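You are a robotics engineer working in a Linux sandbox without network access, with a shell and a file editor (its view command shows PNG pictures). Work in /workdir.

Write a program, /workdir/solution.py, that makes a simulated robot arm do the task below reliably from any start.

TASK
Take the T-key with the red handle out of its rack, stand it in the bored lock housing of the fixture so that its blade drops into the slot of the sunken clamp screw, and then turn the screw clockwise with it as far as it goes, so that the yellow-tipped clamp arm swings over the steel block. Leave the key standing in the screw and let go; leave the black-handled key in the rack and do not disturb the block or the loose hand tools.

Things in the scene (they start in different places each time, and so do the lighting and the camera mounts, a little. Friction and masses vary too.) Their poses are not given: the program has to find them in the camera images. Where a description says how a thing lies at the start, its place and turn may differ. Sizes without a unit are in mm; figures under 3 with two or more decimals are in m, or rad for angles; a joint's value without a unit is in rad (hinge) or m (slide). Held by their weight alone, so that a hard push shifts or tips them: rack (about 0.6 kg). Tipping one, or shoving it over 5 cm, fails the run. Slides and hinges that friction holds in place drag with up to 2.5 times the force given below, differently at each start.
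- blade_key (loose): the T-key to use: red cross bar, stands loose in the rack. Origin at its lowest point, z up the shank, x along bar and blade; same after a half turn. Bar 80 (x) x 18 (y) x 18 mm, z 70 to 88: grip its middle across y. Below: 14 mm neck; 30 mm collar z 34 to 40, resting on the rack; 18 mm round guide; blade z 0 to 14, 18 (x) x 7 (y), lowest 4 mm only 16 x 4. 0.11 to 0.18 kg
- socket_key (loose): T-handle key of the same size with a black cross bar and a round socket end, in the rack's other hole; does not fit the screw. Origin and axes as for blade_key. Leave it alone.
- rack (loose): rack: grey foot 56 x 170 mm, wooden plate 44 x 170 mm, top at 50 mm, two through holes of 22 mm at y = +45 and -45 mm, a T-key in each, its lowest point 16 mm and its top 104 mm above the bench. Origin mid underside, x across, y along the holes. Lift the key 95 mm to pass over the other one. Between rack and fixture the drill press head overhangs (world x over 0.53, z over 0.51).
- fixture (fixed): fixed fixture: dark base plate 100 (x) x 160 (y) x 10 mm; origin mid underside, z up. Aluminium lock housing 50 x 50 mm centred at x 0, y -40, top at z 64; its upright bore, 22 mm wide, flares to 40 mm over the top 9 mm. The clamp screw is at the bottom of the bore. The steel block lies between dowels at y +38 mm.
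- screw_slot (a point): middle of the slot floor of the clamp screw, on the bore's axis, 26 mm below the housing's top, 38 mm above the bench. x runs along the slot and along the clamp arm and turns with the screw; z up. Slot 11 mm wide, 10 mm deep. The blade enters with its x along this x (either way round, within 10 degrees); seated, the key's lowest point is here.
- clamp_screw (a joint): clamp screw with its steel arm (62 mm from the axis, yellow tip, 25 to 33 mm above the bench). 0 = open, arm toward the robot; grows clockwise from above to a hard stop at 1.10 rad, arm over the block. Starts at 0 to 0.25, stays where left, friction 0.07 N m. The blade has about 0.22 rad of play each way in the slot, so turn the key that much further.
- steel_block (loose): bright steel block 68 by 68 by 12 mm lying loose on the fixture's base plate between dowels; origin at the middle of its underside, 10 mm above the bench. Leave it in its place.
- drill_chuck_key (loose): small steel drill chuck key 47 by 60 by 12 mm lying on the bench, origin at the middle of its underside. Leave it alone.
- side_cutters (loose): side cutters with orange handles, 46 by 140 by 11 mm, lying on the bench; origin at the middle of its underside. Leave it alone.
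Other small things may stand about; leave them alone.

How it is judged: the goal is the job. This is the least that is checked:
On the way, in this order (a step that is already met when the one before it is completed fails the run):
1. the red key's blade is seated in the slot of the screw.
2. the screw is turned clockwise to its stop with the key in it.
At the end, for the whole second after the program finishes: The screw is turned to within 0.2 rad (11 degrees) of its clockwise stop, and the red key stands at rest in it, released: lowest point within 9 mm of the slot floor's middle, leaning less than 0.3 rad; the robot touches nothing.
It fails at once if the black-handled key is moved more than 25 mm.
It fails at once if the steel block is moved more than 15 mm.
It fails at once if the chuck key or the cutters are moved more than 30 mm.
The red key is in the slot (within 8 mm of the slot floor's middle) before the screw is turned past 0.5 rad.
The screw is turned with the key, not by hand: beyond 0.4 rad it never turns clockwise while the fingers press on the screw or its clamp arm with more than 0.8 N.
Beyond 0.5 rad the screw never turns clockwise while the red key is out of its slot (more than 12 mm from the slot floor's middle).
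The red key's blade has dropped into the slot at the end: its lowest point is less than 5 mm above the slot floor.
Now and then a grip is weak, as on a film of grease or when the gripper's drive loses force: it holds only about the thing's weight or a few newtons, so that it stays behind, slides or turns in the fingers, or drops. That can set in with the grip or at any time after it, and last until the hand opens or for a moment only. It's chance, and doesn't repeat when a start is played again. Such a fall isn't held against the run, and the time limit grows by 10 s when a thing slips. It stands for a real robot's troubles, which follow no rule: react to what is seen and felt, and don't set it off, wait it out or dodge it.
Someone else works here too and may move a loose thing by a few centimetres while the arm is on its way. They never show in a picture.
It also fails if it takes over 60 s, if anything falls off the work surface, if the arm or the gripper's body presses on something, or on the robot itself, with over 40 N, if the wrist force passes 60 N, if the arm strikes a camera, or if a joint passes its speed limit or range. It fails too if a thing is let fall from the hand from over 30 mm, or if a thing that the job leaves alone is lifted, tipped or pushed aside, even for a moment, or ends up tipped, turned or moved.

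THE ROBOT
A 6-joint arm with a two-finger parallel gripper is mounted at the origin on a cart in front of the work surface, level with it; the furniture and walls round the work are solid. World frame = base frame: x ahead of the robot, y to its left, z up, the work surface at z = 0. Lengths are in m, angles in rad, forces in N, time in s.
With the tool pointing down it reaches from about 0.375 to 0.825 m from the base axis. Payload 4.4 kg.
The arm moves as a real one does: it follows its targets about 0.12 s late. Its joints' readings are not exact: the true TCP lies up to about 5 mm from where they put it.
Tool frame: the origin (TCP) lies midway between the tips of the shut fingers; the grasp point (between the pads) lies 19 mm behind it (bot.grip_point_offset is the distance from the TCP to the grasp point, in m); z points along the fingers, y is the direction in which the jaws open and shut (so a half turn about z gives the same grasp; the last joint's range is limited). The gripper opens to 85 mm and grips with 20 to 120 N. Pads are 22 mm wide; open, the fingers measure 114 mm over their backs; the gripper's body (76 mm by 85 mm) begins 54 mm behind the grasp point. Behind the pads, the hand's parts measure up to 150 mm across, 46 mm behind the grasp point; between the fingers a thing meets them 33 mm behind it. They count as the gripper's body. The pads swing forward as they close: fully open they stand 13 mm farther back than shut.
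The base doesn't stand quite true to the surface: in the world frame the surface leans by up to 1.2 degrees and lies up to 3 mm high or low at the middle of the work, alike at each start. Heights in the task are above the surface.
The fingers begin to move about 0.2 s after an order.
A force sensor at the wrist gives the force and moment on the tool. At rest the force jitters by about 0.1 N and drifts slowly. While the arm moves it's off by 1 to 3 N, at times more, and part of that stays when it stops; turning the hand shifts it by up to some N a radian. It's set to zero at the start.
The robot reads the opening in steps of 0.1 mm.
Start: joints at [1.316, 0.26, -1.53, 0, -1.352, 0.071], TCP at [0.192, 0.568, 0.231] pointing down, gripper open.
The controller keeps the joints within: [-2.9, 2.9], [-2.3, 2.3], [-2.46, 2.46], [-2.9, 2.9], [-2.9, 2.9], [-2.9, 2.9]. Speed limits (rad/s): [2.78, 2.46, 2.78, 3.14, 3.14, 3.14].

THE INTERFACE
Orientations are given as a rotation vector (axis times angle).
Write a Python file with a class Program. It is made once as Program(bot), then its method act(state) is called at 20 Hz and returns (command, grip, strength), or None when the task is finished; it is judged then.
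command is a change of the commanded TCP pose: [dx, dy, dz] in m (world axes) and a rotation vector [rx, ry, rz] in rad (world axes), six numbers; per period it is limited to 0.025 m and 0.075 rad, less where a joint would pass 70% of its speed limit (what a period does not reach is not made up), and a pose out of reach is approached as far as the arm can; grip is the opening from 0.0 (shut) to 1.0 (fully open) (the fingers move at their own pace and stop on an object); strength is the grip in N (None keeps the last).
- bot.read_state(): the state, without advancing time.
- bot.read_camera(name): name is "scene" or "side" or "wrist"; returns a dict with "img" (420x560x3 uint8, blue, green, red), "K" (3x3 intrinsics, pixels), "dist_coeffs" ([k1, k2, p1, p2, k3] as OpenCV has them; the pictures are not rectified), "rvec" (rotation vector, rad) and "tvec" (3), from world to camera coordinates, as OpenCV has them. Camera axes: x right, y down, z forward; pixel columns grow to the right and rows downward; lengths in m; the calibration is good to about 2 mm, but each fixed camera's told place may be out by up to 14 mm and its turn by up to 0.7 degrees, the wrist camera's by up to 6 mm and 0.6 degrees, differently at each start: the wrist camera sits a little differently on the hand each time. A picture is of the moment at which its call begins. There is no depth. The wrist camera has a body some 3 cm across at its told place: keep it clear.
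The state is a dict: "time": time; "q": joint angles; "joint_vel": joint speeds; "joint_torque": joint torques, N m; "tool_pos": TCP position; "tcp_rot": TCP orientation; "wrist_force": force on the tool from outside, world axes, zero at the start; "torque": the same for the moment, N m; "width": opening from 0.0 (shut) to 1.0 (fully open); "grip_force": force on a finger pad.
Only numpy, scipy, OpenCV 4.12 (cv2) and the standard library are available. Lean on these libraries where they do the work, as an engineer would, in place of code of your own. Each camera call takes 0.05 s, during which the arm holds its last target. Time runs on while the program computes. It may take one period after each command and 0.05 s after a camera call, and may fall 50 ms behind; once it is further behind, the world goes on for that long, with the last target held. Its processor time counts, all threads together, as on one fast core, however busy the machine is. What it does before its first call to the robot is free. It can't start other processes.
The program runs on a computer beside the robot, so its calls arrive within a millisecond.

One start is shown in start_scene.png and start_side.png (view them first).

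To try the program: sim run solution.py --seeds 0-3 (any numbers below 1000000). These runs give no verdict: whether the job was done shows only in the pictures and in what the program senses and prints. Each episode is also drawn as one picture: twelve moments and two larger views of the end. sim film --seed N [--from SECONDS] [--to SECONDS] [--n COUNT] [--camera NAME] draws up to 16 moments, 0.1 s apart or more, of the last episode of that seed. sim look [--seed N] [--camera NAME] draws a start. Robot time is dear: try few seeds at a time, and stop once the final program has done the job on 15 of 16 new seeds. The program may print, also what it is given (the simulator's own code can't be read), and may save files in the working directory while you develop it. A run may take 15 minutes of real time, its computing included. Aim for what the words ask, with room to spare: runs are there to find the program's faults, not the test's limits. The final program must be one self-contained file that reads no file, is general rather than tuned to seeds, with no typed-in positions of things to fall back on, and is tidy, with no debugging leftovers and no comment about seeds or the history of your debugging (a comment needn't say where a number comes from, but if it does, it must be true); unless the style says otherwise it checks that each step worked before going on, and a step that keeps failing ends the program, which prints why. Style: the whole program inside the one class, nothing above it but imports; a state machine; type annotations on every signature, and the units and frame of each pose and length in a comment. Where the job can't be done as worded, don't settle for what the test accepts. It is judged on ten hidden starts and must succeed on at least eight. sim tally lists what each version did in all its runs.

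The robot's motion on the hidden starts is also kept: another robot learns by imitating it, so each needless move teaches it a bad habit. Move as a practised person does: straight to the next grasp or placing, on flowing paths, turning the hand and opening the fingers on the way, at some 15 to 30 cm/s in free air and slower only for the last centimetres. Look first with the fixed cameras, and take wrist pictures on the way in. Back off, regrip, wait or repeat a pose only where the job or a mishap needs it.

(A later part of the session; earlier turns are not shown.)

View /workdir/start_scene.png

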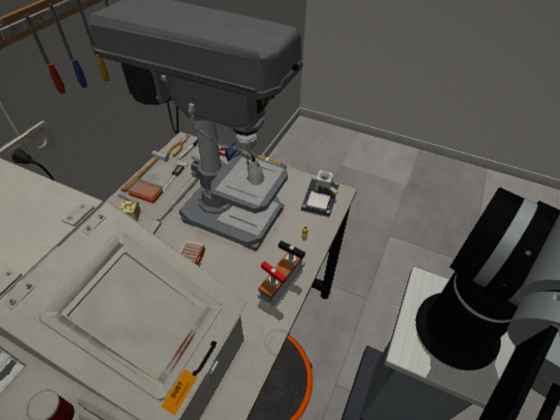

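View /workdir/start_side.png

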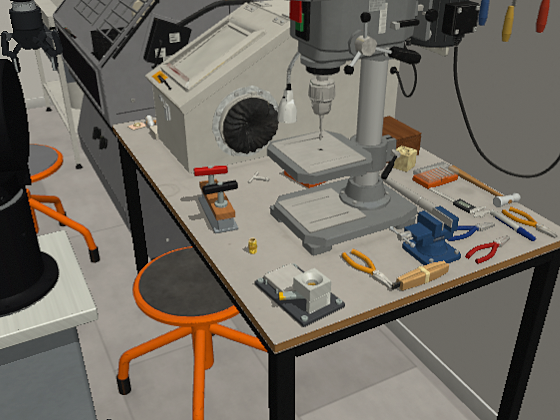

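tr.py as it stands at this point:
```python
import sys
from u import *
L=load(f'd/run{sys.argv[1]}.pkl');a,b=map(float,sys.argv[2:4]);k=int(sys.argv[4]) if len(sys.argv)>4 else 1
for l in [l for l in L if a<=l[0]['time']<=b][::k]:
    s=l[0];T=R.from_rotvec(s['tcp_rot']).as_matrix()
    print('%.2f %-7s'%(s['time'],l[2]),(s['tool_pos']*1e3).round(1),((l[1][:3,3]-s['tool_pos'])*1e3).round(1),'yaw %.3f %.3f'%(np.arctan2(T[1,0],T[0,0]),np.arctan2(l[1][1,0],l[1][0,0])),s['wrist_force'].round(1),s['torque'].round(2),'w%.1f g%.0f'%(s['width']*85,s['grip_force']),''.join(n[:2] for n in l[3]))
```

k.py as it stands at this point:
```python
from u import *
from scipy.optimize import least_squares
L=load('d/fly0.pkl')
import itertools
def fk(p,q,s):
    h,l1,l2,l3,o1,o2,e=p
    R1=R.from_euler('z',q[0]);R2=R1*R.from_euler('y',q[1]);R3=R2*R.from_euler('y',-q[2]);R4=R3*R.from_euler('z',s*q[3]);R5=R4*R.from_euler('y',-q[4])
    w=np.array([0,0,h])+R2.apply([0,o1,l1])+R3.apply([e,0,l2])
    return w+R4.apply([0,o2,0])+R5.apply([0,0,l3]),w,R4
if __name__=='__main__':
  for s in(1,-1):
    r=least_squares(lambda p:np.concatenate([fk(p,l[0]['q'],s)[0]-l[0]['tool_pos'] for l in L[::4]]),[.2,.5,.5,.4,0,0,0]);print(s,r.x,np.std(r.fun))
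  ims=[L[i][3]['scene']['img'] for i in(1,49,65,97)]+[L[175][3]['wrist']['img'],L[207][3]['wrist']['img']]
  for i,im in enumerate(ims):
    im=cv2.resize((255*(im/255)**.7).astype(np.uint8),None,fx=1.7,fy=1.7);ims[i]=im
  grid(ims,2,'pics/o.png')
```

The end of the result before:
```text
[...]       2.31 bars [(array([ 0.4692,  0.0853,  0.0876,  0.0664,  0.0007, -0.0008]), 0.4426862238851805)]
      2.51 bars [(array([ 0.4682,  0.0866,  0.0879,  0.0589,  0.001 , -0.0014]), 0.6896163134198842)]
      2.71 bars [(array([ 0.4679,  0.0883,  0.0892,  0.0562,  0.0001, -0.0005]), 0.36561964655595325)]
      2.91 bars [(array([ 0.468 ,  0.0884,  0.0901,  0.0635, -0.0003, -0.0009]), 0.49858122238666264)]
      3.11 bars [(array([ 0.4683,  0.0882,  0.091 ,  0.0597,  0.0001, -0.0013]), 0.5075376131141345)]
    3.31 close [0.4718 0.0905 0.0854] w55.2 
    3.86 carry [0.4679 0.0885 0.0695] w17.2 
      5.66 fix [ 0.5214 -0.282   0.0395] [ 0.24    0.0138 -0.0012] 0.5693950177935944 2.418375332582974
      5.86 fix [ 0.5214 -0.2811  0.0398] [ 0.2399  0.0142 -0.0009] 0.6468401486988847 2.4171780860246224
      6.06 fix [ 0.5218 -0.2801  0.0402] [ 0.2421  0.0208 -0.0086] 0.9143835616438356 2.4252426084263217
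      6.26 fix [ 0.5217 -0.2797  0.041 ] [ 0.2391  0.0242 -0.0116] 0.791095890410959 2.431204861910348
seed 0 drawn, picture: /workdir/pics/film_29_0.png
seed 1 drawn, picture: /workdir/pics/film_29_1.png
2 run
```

```bash
cd /workdir; python3 tr.py 0 3.3 7 ; python3 tr.py 1 5.8 7
```

View /workdir/pics/film_29_1.png

```text
3.33 reach   [457.2  62.4  92.1] [ -2.1  -2.4 -15.6] yaw -0.346 -0.350 [ 0.6 -0.9 -0.4] [-0.01  0.   -0.01] w55.2 g0 
3.38 reach   [458.1  62.4  89.5] [ -2.8  -2.5 -16.2] yaw -0.346 -0.350 [-0.2 -0.9  0.1] [-0.01  0.    0.  ] w55.2 g0 
3.42 reach   [459.1  62.3  86. ] [ -3.4  -2.7 -15.9] yaw -0.348 -0.351 [ 0.2 -0.4  0.5] [ 0.   -0.02 -0.01] w55.2 g0 wr
3.52 close   [457.1  61.2  77.6] [-1.4 -1.6 -7.4] yaw -0.349 -0.351 [ 0.5 -0.2 -0.9] [0.01 0.02 0.  ] w55.2 g0 
3.58 close   [455.8  60.7  74.1] [-0.1 -1.  -4. ] yaw -0.350 -0.351 [ 0.  -0.7 -0.6] [-0.02  0.02 -0.01] w55.2 g0 
3.62 close   [455.2  60.3  71.5] [ 0.5 -0.7 -1.3] yaw -0.351 -0.351 [-0.  -0.9 -1.5] [-0.04  0.01 -0.  ] w55.2 g0 
3.67 close   [454.8  60.   69.9] [ 0.9 -0.4  0.2] yaw -0.352 -0.351 [-0.1 -0.6 -0.7] [-0.01 -0.   -0.  ] w55.2 g0 
3.73 close   [454.7  59.9  69.3] [ 1.  -0.3  0.8] yaw -0.352 -0.351 [-0.  -0.5 -0.6] [-0.02  0.01 -0.01] w55.2 g0 
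3.77 close   [454.8  59.9  69.3] [ 0.9 -0.3  0.8] yaw -0.352 -0.351 [ 0.3 -0.5 -0.5] [-0.02 -0.01 -0.01] w49.4 g0 
3.83 close   [454.8  59.9  69.3] [ 0.9 -0.3  0.8] yaw -0.352 -0.351 [ 0.2 -0.5 -0.5] [-0.01 -0.01 -0.01] w42.1 g0 
3.88 close   [454.8  59.9  69.3] [ 0.9 -0.3  0.8] yaw -0.352 -0.351 [ 0.3 -0.5 -0.5] [-0.03 -0.   -0.  ] w34.6 g0 
3.92 close   [454.8  59.9  69.3] [ 0.8 -0.3  0.8] yaw -0.352 -0.351 [ 0.2 -0.5 -0.5] [-0.01 -0.01 -0.02] w27.1 g0 
3.98 close   [454.8  59.9  69.3] [ 0.8 -0.3  0.8] yaw -0.352 -0.351 [ 0.3 -0.5 -0.4] [-0.01 -0.02 -0.02] w19.6 g0 
4.03 close   [454.9  59.9  69.4] [ 0.8 -0.3  0.7] yaw -0.352 -0.351 [-0.4  0.  16.8] [-0.1   0.09 -0.03] w17.2 g60 wr
4.12 carry   [454.9  59.9  69.4] [ 0.8 -0.3  3. ] yaw -0.352 -0.351 [-0.4 -0.2 16.1] [-0.15  0.11 -0.01] w17.2 g60 
4.17 carry   [454.9  59.9  69.4] [ 0.8 -0.3  7.5] yaw -0.352 -0.351 [-0.4 -0.2 16.1] [-0.15  0.12 -0.02] w17.2 g60 
4.22 carry   [454.9  59.9  69.4] [ 0.8 -0.3 19.5] yaw -0.352 -0.351 [ 0.  -0.7 -0.2] [-0.08  0.08 -0.  ] w17.2 g59 wr
4.33 carry   [454.8  59.9  71.5] [ 0.9 -0.3 23.4] yaw -0.352 -0.351 [ 0.8  0.1 -1.3] [ 0.05 -0.08  0.01] w17.8 g5 
4.38 carry   [451.8  59.2  74.1] [ 3.9  0.4 26.8] yaw -0.352 -0.351 [-0.2  0.4 -1.7] [ 0.03 -0.05 -0.01] w17.8 g4 
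4.42 carry   [448.9  58.6  79.1] [ 6.8  1.  33.8] yaw -0.352 -0.351 [-0.7  0.7 -1.9] [ 0.27 -0.07  0.01] w18.0 g4 wr
4.53 carry   [452.1  59.3  95. ] [ 3.5 -0.5 25.9] yaw -0.352 -0.351 [ 0.7 -0.1 -0.5] [-0.12  0.    0.01] w17.8 g2 
4.58 carry   [454.4  59.8 103.4] [ 1.3 -2.6 27.4] yaw -0.352 -0.351 [ 0.7 -0.5 -0.9] [-0.03 -0.02 -0.01] w16.9 g0 
4.62 carry   [454.9  59.9 112.1] [ 0.7 -5.9 38.5] yaw -0.352 -0.351 [ 0.9 -0.8 -0.3] [-0.    0.    0.01] w8.9 g0 wr
4.72 carry   [456.7  58.8 129.3] [-1.  -6.4 31.2] yaw -0.354 -0.351 [ 0.9 -0.2  0.2] [ 0.01 -0.04 -0.  ] w0.0 g0 
4.78 carry   [456.1  57.5 137.2] [-0.4 -8.4 31.8] yaw -0.353 -0.361 [ 0.2 -0.9 -0.8] [-0.   -0.04 -0.01] w0.0 g0 
4.83 carry   [454.1  55.2 146.7] [  1.5 -19.9  33.7] yaw -0.354 -0.395 [-0.1 -0.4 -1.4] [ 0.    0.04 -0.01] w0.0 g0 wr
4.92 carry   [456.7  51.2 167.2] [ -1.2 -24.3  17.2] yaw -0.362 -0.410 [1.  0.6 1.2] [ 0.03 -0.04 -0.01] w0.0 g0 
4.97 carry   [457.8  47.5 175. ] [ -2.3 -30.5  11.6] yaw -0.370 -0.424 [0.7 0.6 0.1] [ 0.07 -0.02  0.01] w0.0 g0 
5.03 carry   [457.4  40.2 181.6] [ -2.1 -48.    2.3] yaw -0.385 -0.451 [0.5 0.2 0.2] [ 0.04  0.01 -0.01] w0.0 g0 wr
5.12 carry   [458.2  22.4 190.1] [ -3.  -42.6  -7.6] yaw -0.418 -0.464 [-1.1 -0.5  0. ] [ 0.01  0.01 -0.01] w0.0 g0 
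5.17 carry   [458.8  12.9 191.2] [ -3.6 -45.5 -10.1] yaw -0.427 -0.478 [-0.2 -0.3 -0.4] [ 0.12  0.02 -0.01] w0.0 g0 
5.22 carry   [458.9  -0.5 191.2] [ -3.9 -57.  -12.9] yaw -0.441 -0.505 [ 1.8 -1.1  0.1] [ 0.03 -0.02  0.  ] w0.0 g0 wr
5.33 carry   [457.9 -27.3 190.4] [ -4.6 -42.4 -13.9] yaw -0.476 -0.526 [-0.1 -1.  -1.2] [-0.06  0.02 -0.01] w0.0 g0 
5.38 carry   [457.  -38.2 189.4] [ -5.5 -43.7 -14.7] yaw -0.486 -0.548 [-0.2  1.2  0.3] [ 0.09  0.02 -0.  ] w0.0 g0 
5.42 carry   [456.6 -51.7 187.8] [ -8.7 -54.7 -16.6] yaw -0.502 -0.591 [ 0.1  0.1 -0.5] [ 0.   -0.01 -0.  ] w0.0 g0 wr
5.53 carry   [454.1 -77.5 184.1] [ -7.9 -41.2 -14.7] yaw -0.544 -0.613 [-0.  -1.5  0.8] [-0.06  0.01 -0.01] w0.0 g0 
5.58 carry   [452.9 -88.  182.5] [ -8.5 -43.  -14.9] yaw -0.561 -0.635 [-0.   0.9  0.9] [ 0.08 -0.02 -0.  ] w0.0 g0 
5.62 carry   [ 451.3 -101.2  180.7] [-10.5 -54.3 -16.7] yaw -0.583 -0.678 [ 0.1  0.1 -0.1] [ 0.01 -0.02 -0.01] w0.0 g0 wr
5.72 carry   [ 445.9 -126.4  176.1] [ -6.9 -41.2 -13.9] yaw -0.630 -0.700 [ 1.1 -2.   0.9] [-0.06 -0.01  0.  ] w0.0 g0 
5.78 carry   [ 443.4 -136.6  173.7] [ -6.1 -43.3 -13.2] yaw -0.647 -0.722 [ 0.4 -0.1  0. ] [ 0.09  0.01 -0.  ] w0.0 g0 
5.83 carry   [ 440.7 -149.5  171.1] [ -6.9 -54.9 -14.2] yaw -0.670 -0.764 [ 0.7 -1.1  0.2] [ 0.01  0.01 -0.  ] w0.0 g0 wr
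5.92 carry   [ 435.8 -174.6  166.7] [ -3.7 -40.9 -11.5] yaw -0.717 -0.783 [ 0.7 -1.2  1. ] [-0.04  0.02  0.  ] w0.0 g0 
5.97 carry   [ 434.4 -185.   165. ] [ -3.7 -40.7 -11.3] yaw -0.734 -0.800 [0.9 0.1 0.7] [ 0.08 -0.01 -0.  ] w0.0 g0 
6.03 carry   [ 432.9 -198.   163.4] [ -4.9 -46.  -12.3] yaw -0.755 -0.830 [0.2 0.1 0.9] [-0.  0.  0.] w0.0 g0 wr
6.12 carry   [ 429.4 -221.5  160. ] [ -0.7 -30.5 -10.2] yaw -0.797 -0.834 [-0.1 -1.2 -0.1] [-0.08  0.02 -0.01] w0.0 g0 
6.17 carry   [ 428.1 -229.9  158.3] [  3.2 -29.   -9.5] yaw -0.811 -0.837 [-0.3 -0.3  1.1] [ 0.03 -0.02 -0.01] w0.0 g0 
6.22 carry   [ 427.  -239.4  156.8] [ 13.5 -31.3  -9.9] yaw -0.823 -0.842 [-1.  -1.9  0. ] [-0.03  0.03 -0.01] w0.0 g0 wr
6.33 carry   [ 428.2 -256.1  154.8] [ 16.9 -20.4  -8.8] yaw -0.840 -0.845 [-1.2 -1.7  0.9] [-0.04  0.05 -0.01] w0.0 g0 
6.38 carry   [ 431.2 -261.8  153.9] [ 18.5 -20.6  -8.8] yaw -0.843 -0.847 [-0.2 -0.5 -0.4] [-0.    0.04 -0.  ] w0.0 g0 
6.42 carry   [ 436.  -267.8  153.3] [ 22.9 -26.2  -9.9] yaw -0.844 -0.851 [-1.3 -0.4 -0.6] [ 0.01  0.02 -0.01] w0.0 g0 wr
6.53 carry   [ 447.3 -280.   151.1] [ 16.1 -19.8  -8.5] yaw -0.848 -0.853 [ 0.  -1.9  0. ] [-0.06 -0.04 -0.01] w0.0 g0 
5.81 carry   [ 436.2 -156.1  166.9] [ -2.9 -44.1 -10.5] yaw -0.329 -0.390 [-1.   1.5 -2.3] [ 0.14  0.04 -0.01] w17.2 g59 
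5.86 carry   [ 434.5 -169.2  165. ] [ -4.2 -54.1 -11.7] yaw -0.348 -0.423 [-0.2  0.4 -1.3] [0.04 0.   0.  ] w17.2 g59 wr
5.96 carry   [ 431.5 -194.8  162.2] [ -2.4 -37.9 -10. ] yaw -0.387 -0.437 [-1.6 -0.7 -2.3] [-0.06  0.04 -0.  ] w17.2 g59 
6.01 carry   [ 430.4 -205.   160.7] [ -2.3 -36.1  -9.6] yaw -0.401 -0.449 [-0.4  1.4 -1. ] [0.09 0.   0.01] w17.2 g59 
6.06 carry   [ 429.  -217.   159.3] [  4.4 -35.7 -10.3] yaw -0.418 -0.454 [ 0.3 -0.4 -0.3] [-0.01 -0.    0.01] w17.2 g59 wr
6.16 carry   [ 426.3 -237.6  156.4] [ 11.6 -19.6  -8.3] yaw -0.449 -0.456 [-0.6 -0.3 -2.1] [-0.07  0.07  0.  ] w17.2 g59 
6.21 carry   [ 426.4 -244.6  155.2] [ 17.7 -15.7  -8. ] yaw -0.451 -0.458 [-1.7  0.4 -1.2] [-0.03  0.1   0.01] w17.2 g59 
6.26 carry   [ 428.7 -251.   154.4] [ 29.7 -13.8  -8.9] yaw -0.452 -0.462 [-1.4  0.7 -0.9] [-0.05  0.11  0.  ] w17.2 g59 wr
6.36 carry   [ 438.7 -260.7  153.3] [26.7 -6.3 -8.5] yaw -0.460 -0.465 [-1.  -0.3 -1.5] [-0.1   0.04  0.  ] w17.2 g59 
6.41 carry   [ 444.8 -263.2  152.1] [27.7 -6.1 -8.2] yaw -0.462 -0.467 [-1.1  0.9 -0.8] [-0.02  0.1  -0.01] w17.2 g59
```

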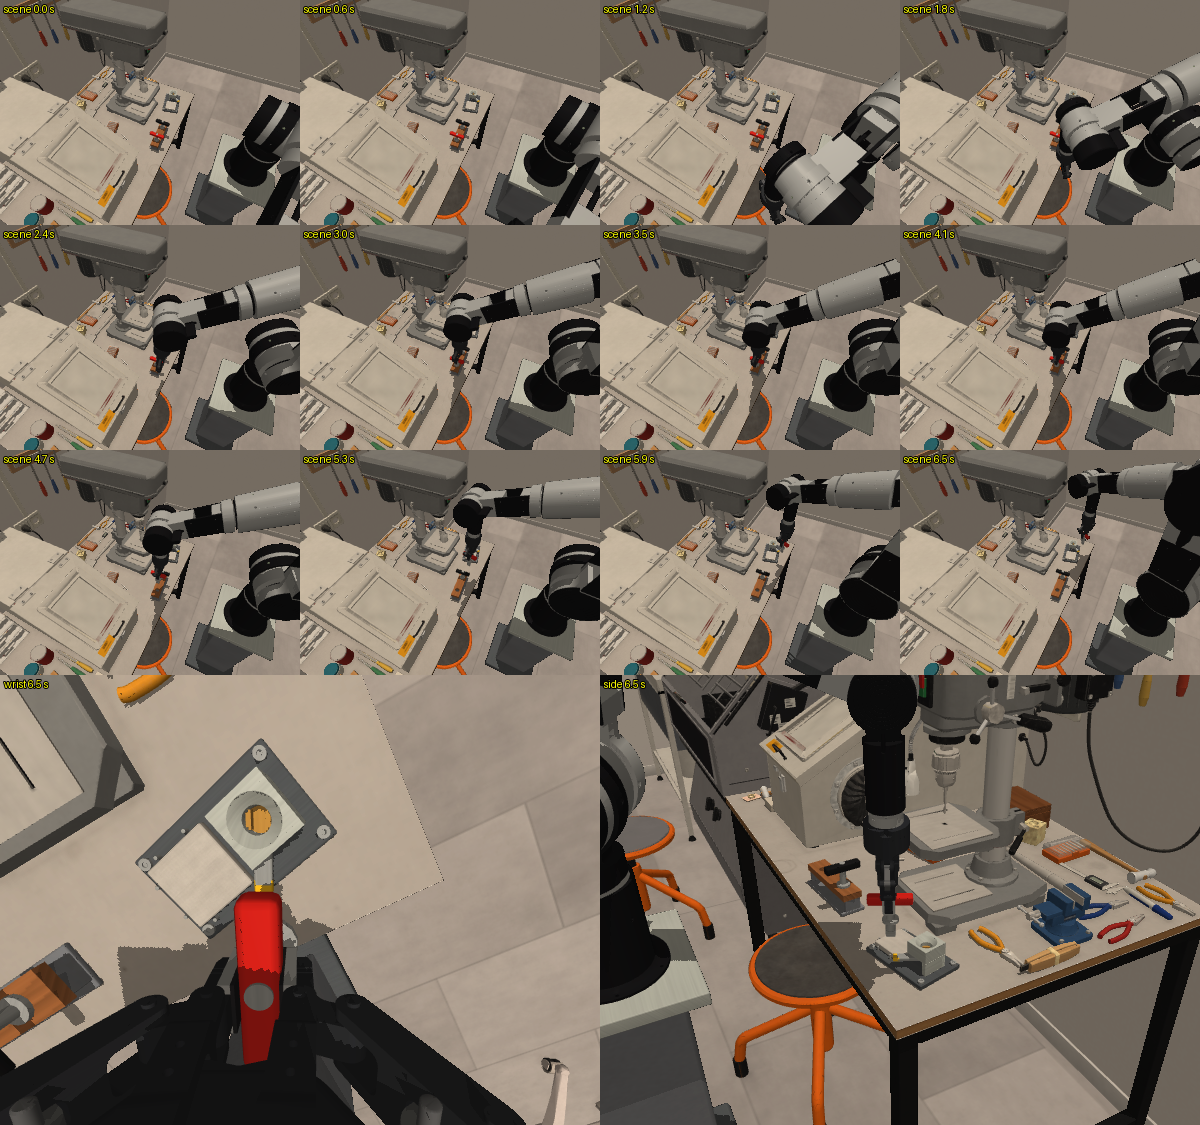

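```bash
cd /workdir; python3 tr.py 1 3.7 4.7; cat > k3.py <<'E'
from k import *
P=[0.3451,0.3758,0.5142,0.3652,0.0211,-0.0638,0]
ims=[]
for i,n,cx,cy in((177,'side',370,250),(97,'scene',280,70),(175,'wrist',240,70),(207,'wrist',310,70)):
    c=L[i][3][n];s=4.5 if i!=177 else 2.6;M=np.array([[s,0,450-s*cx],[0,s,330-s*cy]])
    im=cv2.warpAffine((255*(c['img']/255)**.7).astype(np.uint8),M,(900,660),flags=cv2.INTER_CUBIC)
    im=cv2.cvtColor(cv2.createCLAHE(3,(4,4)).apply(im[...,1].copy()),8)
    pp=lambda X:(proj(c,X)@M[:,:2].T+M[:,2]).astype(int)
    _,w,R4=fk(P,L[i][0]['q'],1);t=np.linspace(0,6.3,40)
    if n!='wrist':
      for y in(.068,): cv2.polylines(im,[pp(w+R4.apply(np.c_[.047*np.cos(t),t*0+y,.047*np.sin(t)]))],0,(0,255,0))
    for z,y0,col in((.53,-.17,(0,0,255)),(.53,-.2,(255,0,0))):
      cv2.polylines(im,[pp([[.548,y0,z],[.548,-.0,z],[1.,-.0,z],[1.,y0,z]])],1,col)
    ims.append(im)
o=ortho(L[143][3]['wrist'],.5,.83,-.325,.125,.0,.0005)[:660,:900];ims.append(o)
o=ortho(L[55][3]['wrist'],.5,.83,-.325,.125,.0,.0005)[:660,:900];ims.append(o)
grid(ims,2,'pics/o.png')
E
python3 k3.py
```

View /workdir/pics/o.png

```text
3.71 close   [467.7  88.6  69.5] [ 0.6 -0.4  0.5] yaw 0.060 0.060 [ 0.2  0.5 -0.5] [-0.01  0.02  0.01] w34.6 g0 
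3.76 close   [467.8  88.5  69.5] [ 0.6 -0.3  0.5] yaw 0.060 0.060 [ 0.2  0.5 -0.6] [0.01 0.01 0.02] w27.1 g0 
3.81 close   [467.8  88.5  69.5] [ 0.5 -0.3  0.5] yaw 0.060 0.060 [ 0.   0.6 -0.5] [-0.    0.01  0.01] w19.6 g0 
3.86 close   [467.9  88.5  69.5] [ 0.5 -0.3  0.5] yaw 0.060 0.060 [-0.4  2.4 10.5] [0.28 0.06 0.01] w17.2 g60 wr
3.96 carry   [467.9  88.5  69.5] [ 0.5 -0.3  2.7] yaw 0.060 0.060 [-0.4  2.3  9.5] [0.28 0.06 0.02] w17.2 g60 
4.01 carry   [467.9  88.5  69.5] [ 0.5 -0.3  7.2] yaw 0.060 0.060 [-0.4  2.3  9.5] [0.27 0.08 0.02] w17.2 g60 
4.06 carry   [467.9  88.5  69.6] [ 0.5 -0.3 19.2] yaw 0.060 0.060 [-0.1  1.9  4.7] [ 0.2   0.06 -0.  ] w17.2 g60 wr
4.16 carry   [467.8  88.5  71.4] [ 0.5 -0.2 23.4] yaw 0.060 0.060 [ 1.1  0.7 -1.9] [ 0.03 -0.08  0.01] w17.2 g59 
4.21 carry   [465.   87.7  73.9] [ 3.4  0.6 26.9] yaw 0.060 0.060 [ 3.4  0.1 -2.7] [ 0.06 -0.6   0.01] w17.2 g58 
4.26 carry   [461.7  86.8  78.6] [ 6.6  1.5 34.1] yaw 0.060 0.060 [-0.6 -0.4 -2.5] [ 0.09 -0.02  0.  ] w17.2 g58 wr
4.36 carry   [464.1  87.4  94.2] [ 4.2 -0.  26.7] yaw 0.060 0.060 [ 0.9  0.  -0.5] [0.05 0.05 0.02] w17.2 g59 
4.41 carry   [466.3  88.  102.6] [ 2.1 -2.2 28.2] yaw 0.060 0.060 [-0.1  0.7 -0.7] [ 0.02 -0.02  0.01] w17.2 g59 
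4.46 carry   [467.1  88.2 111.4] [ 1.3 -5.5 39.1] yaw 0.059 0.060 [-0.2  0.4 -1.4] [0.01 0.02 0.01] w17.2 g59 wr
4.56 carry   [469.1  87.3 129. ] [-0.8 -6.2 31.4] yaw 0.057 0.060 [ 1.1  0.5 -0.4] [ 0.02 -0.04  0.01] w17.2 g59 
4.61 carry   [468.7  85.9 137. ] [-0.6 -8.2 31.9] yaw 0.058 0.050 [ 1.   0.3 -1.4] [ 0.03 -0.03  0.01] w17.2 g59 
4.66 carry   [466.8  83.6 146.5] [ -0.1 -19.5  33.8] yaw 0.058 0.013 [-0.2 -0.4 -2.4] [-0.   0.1 -0. ] w17.2 g59 wr
```

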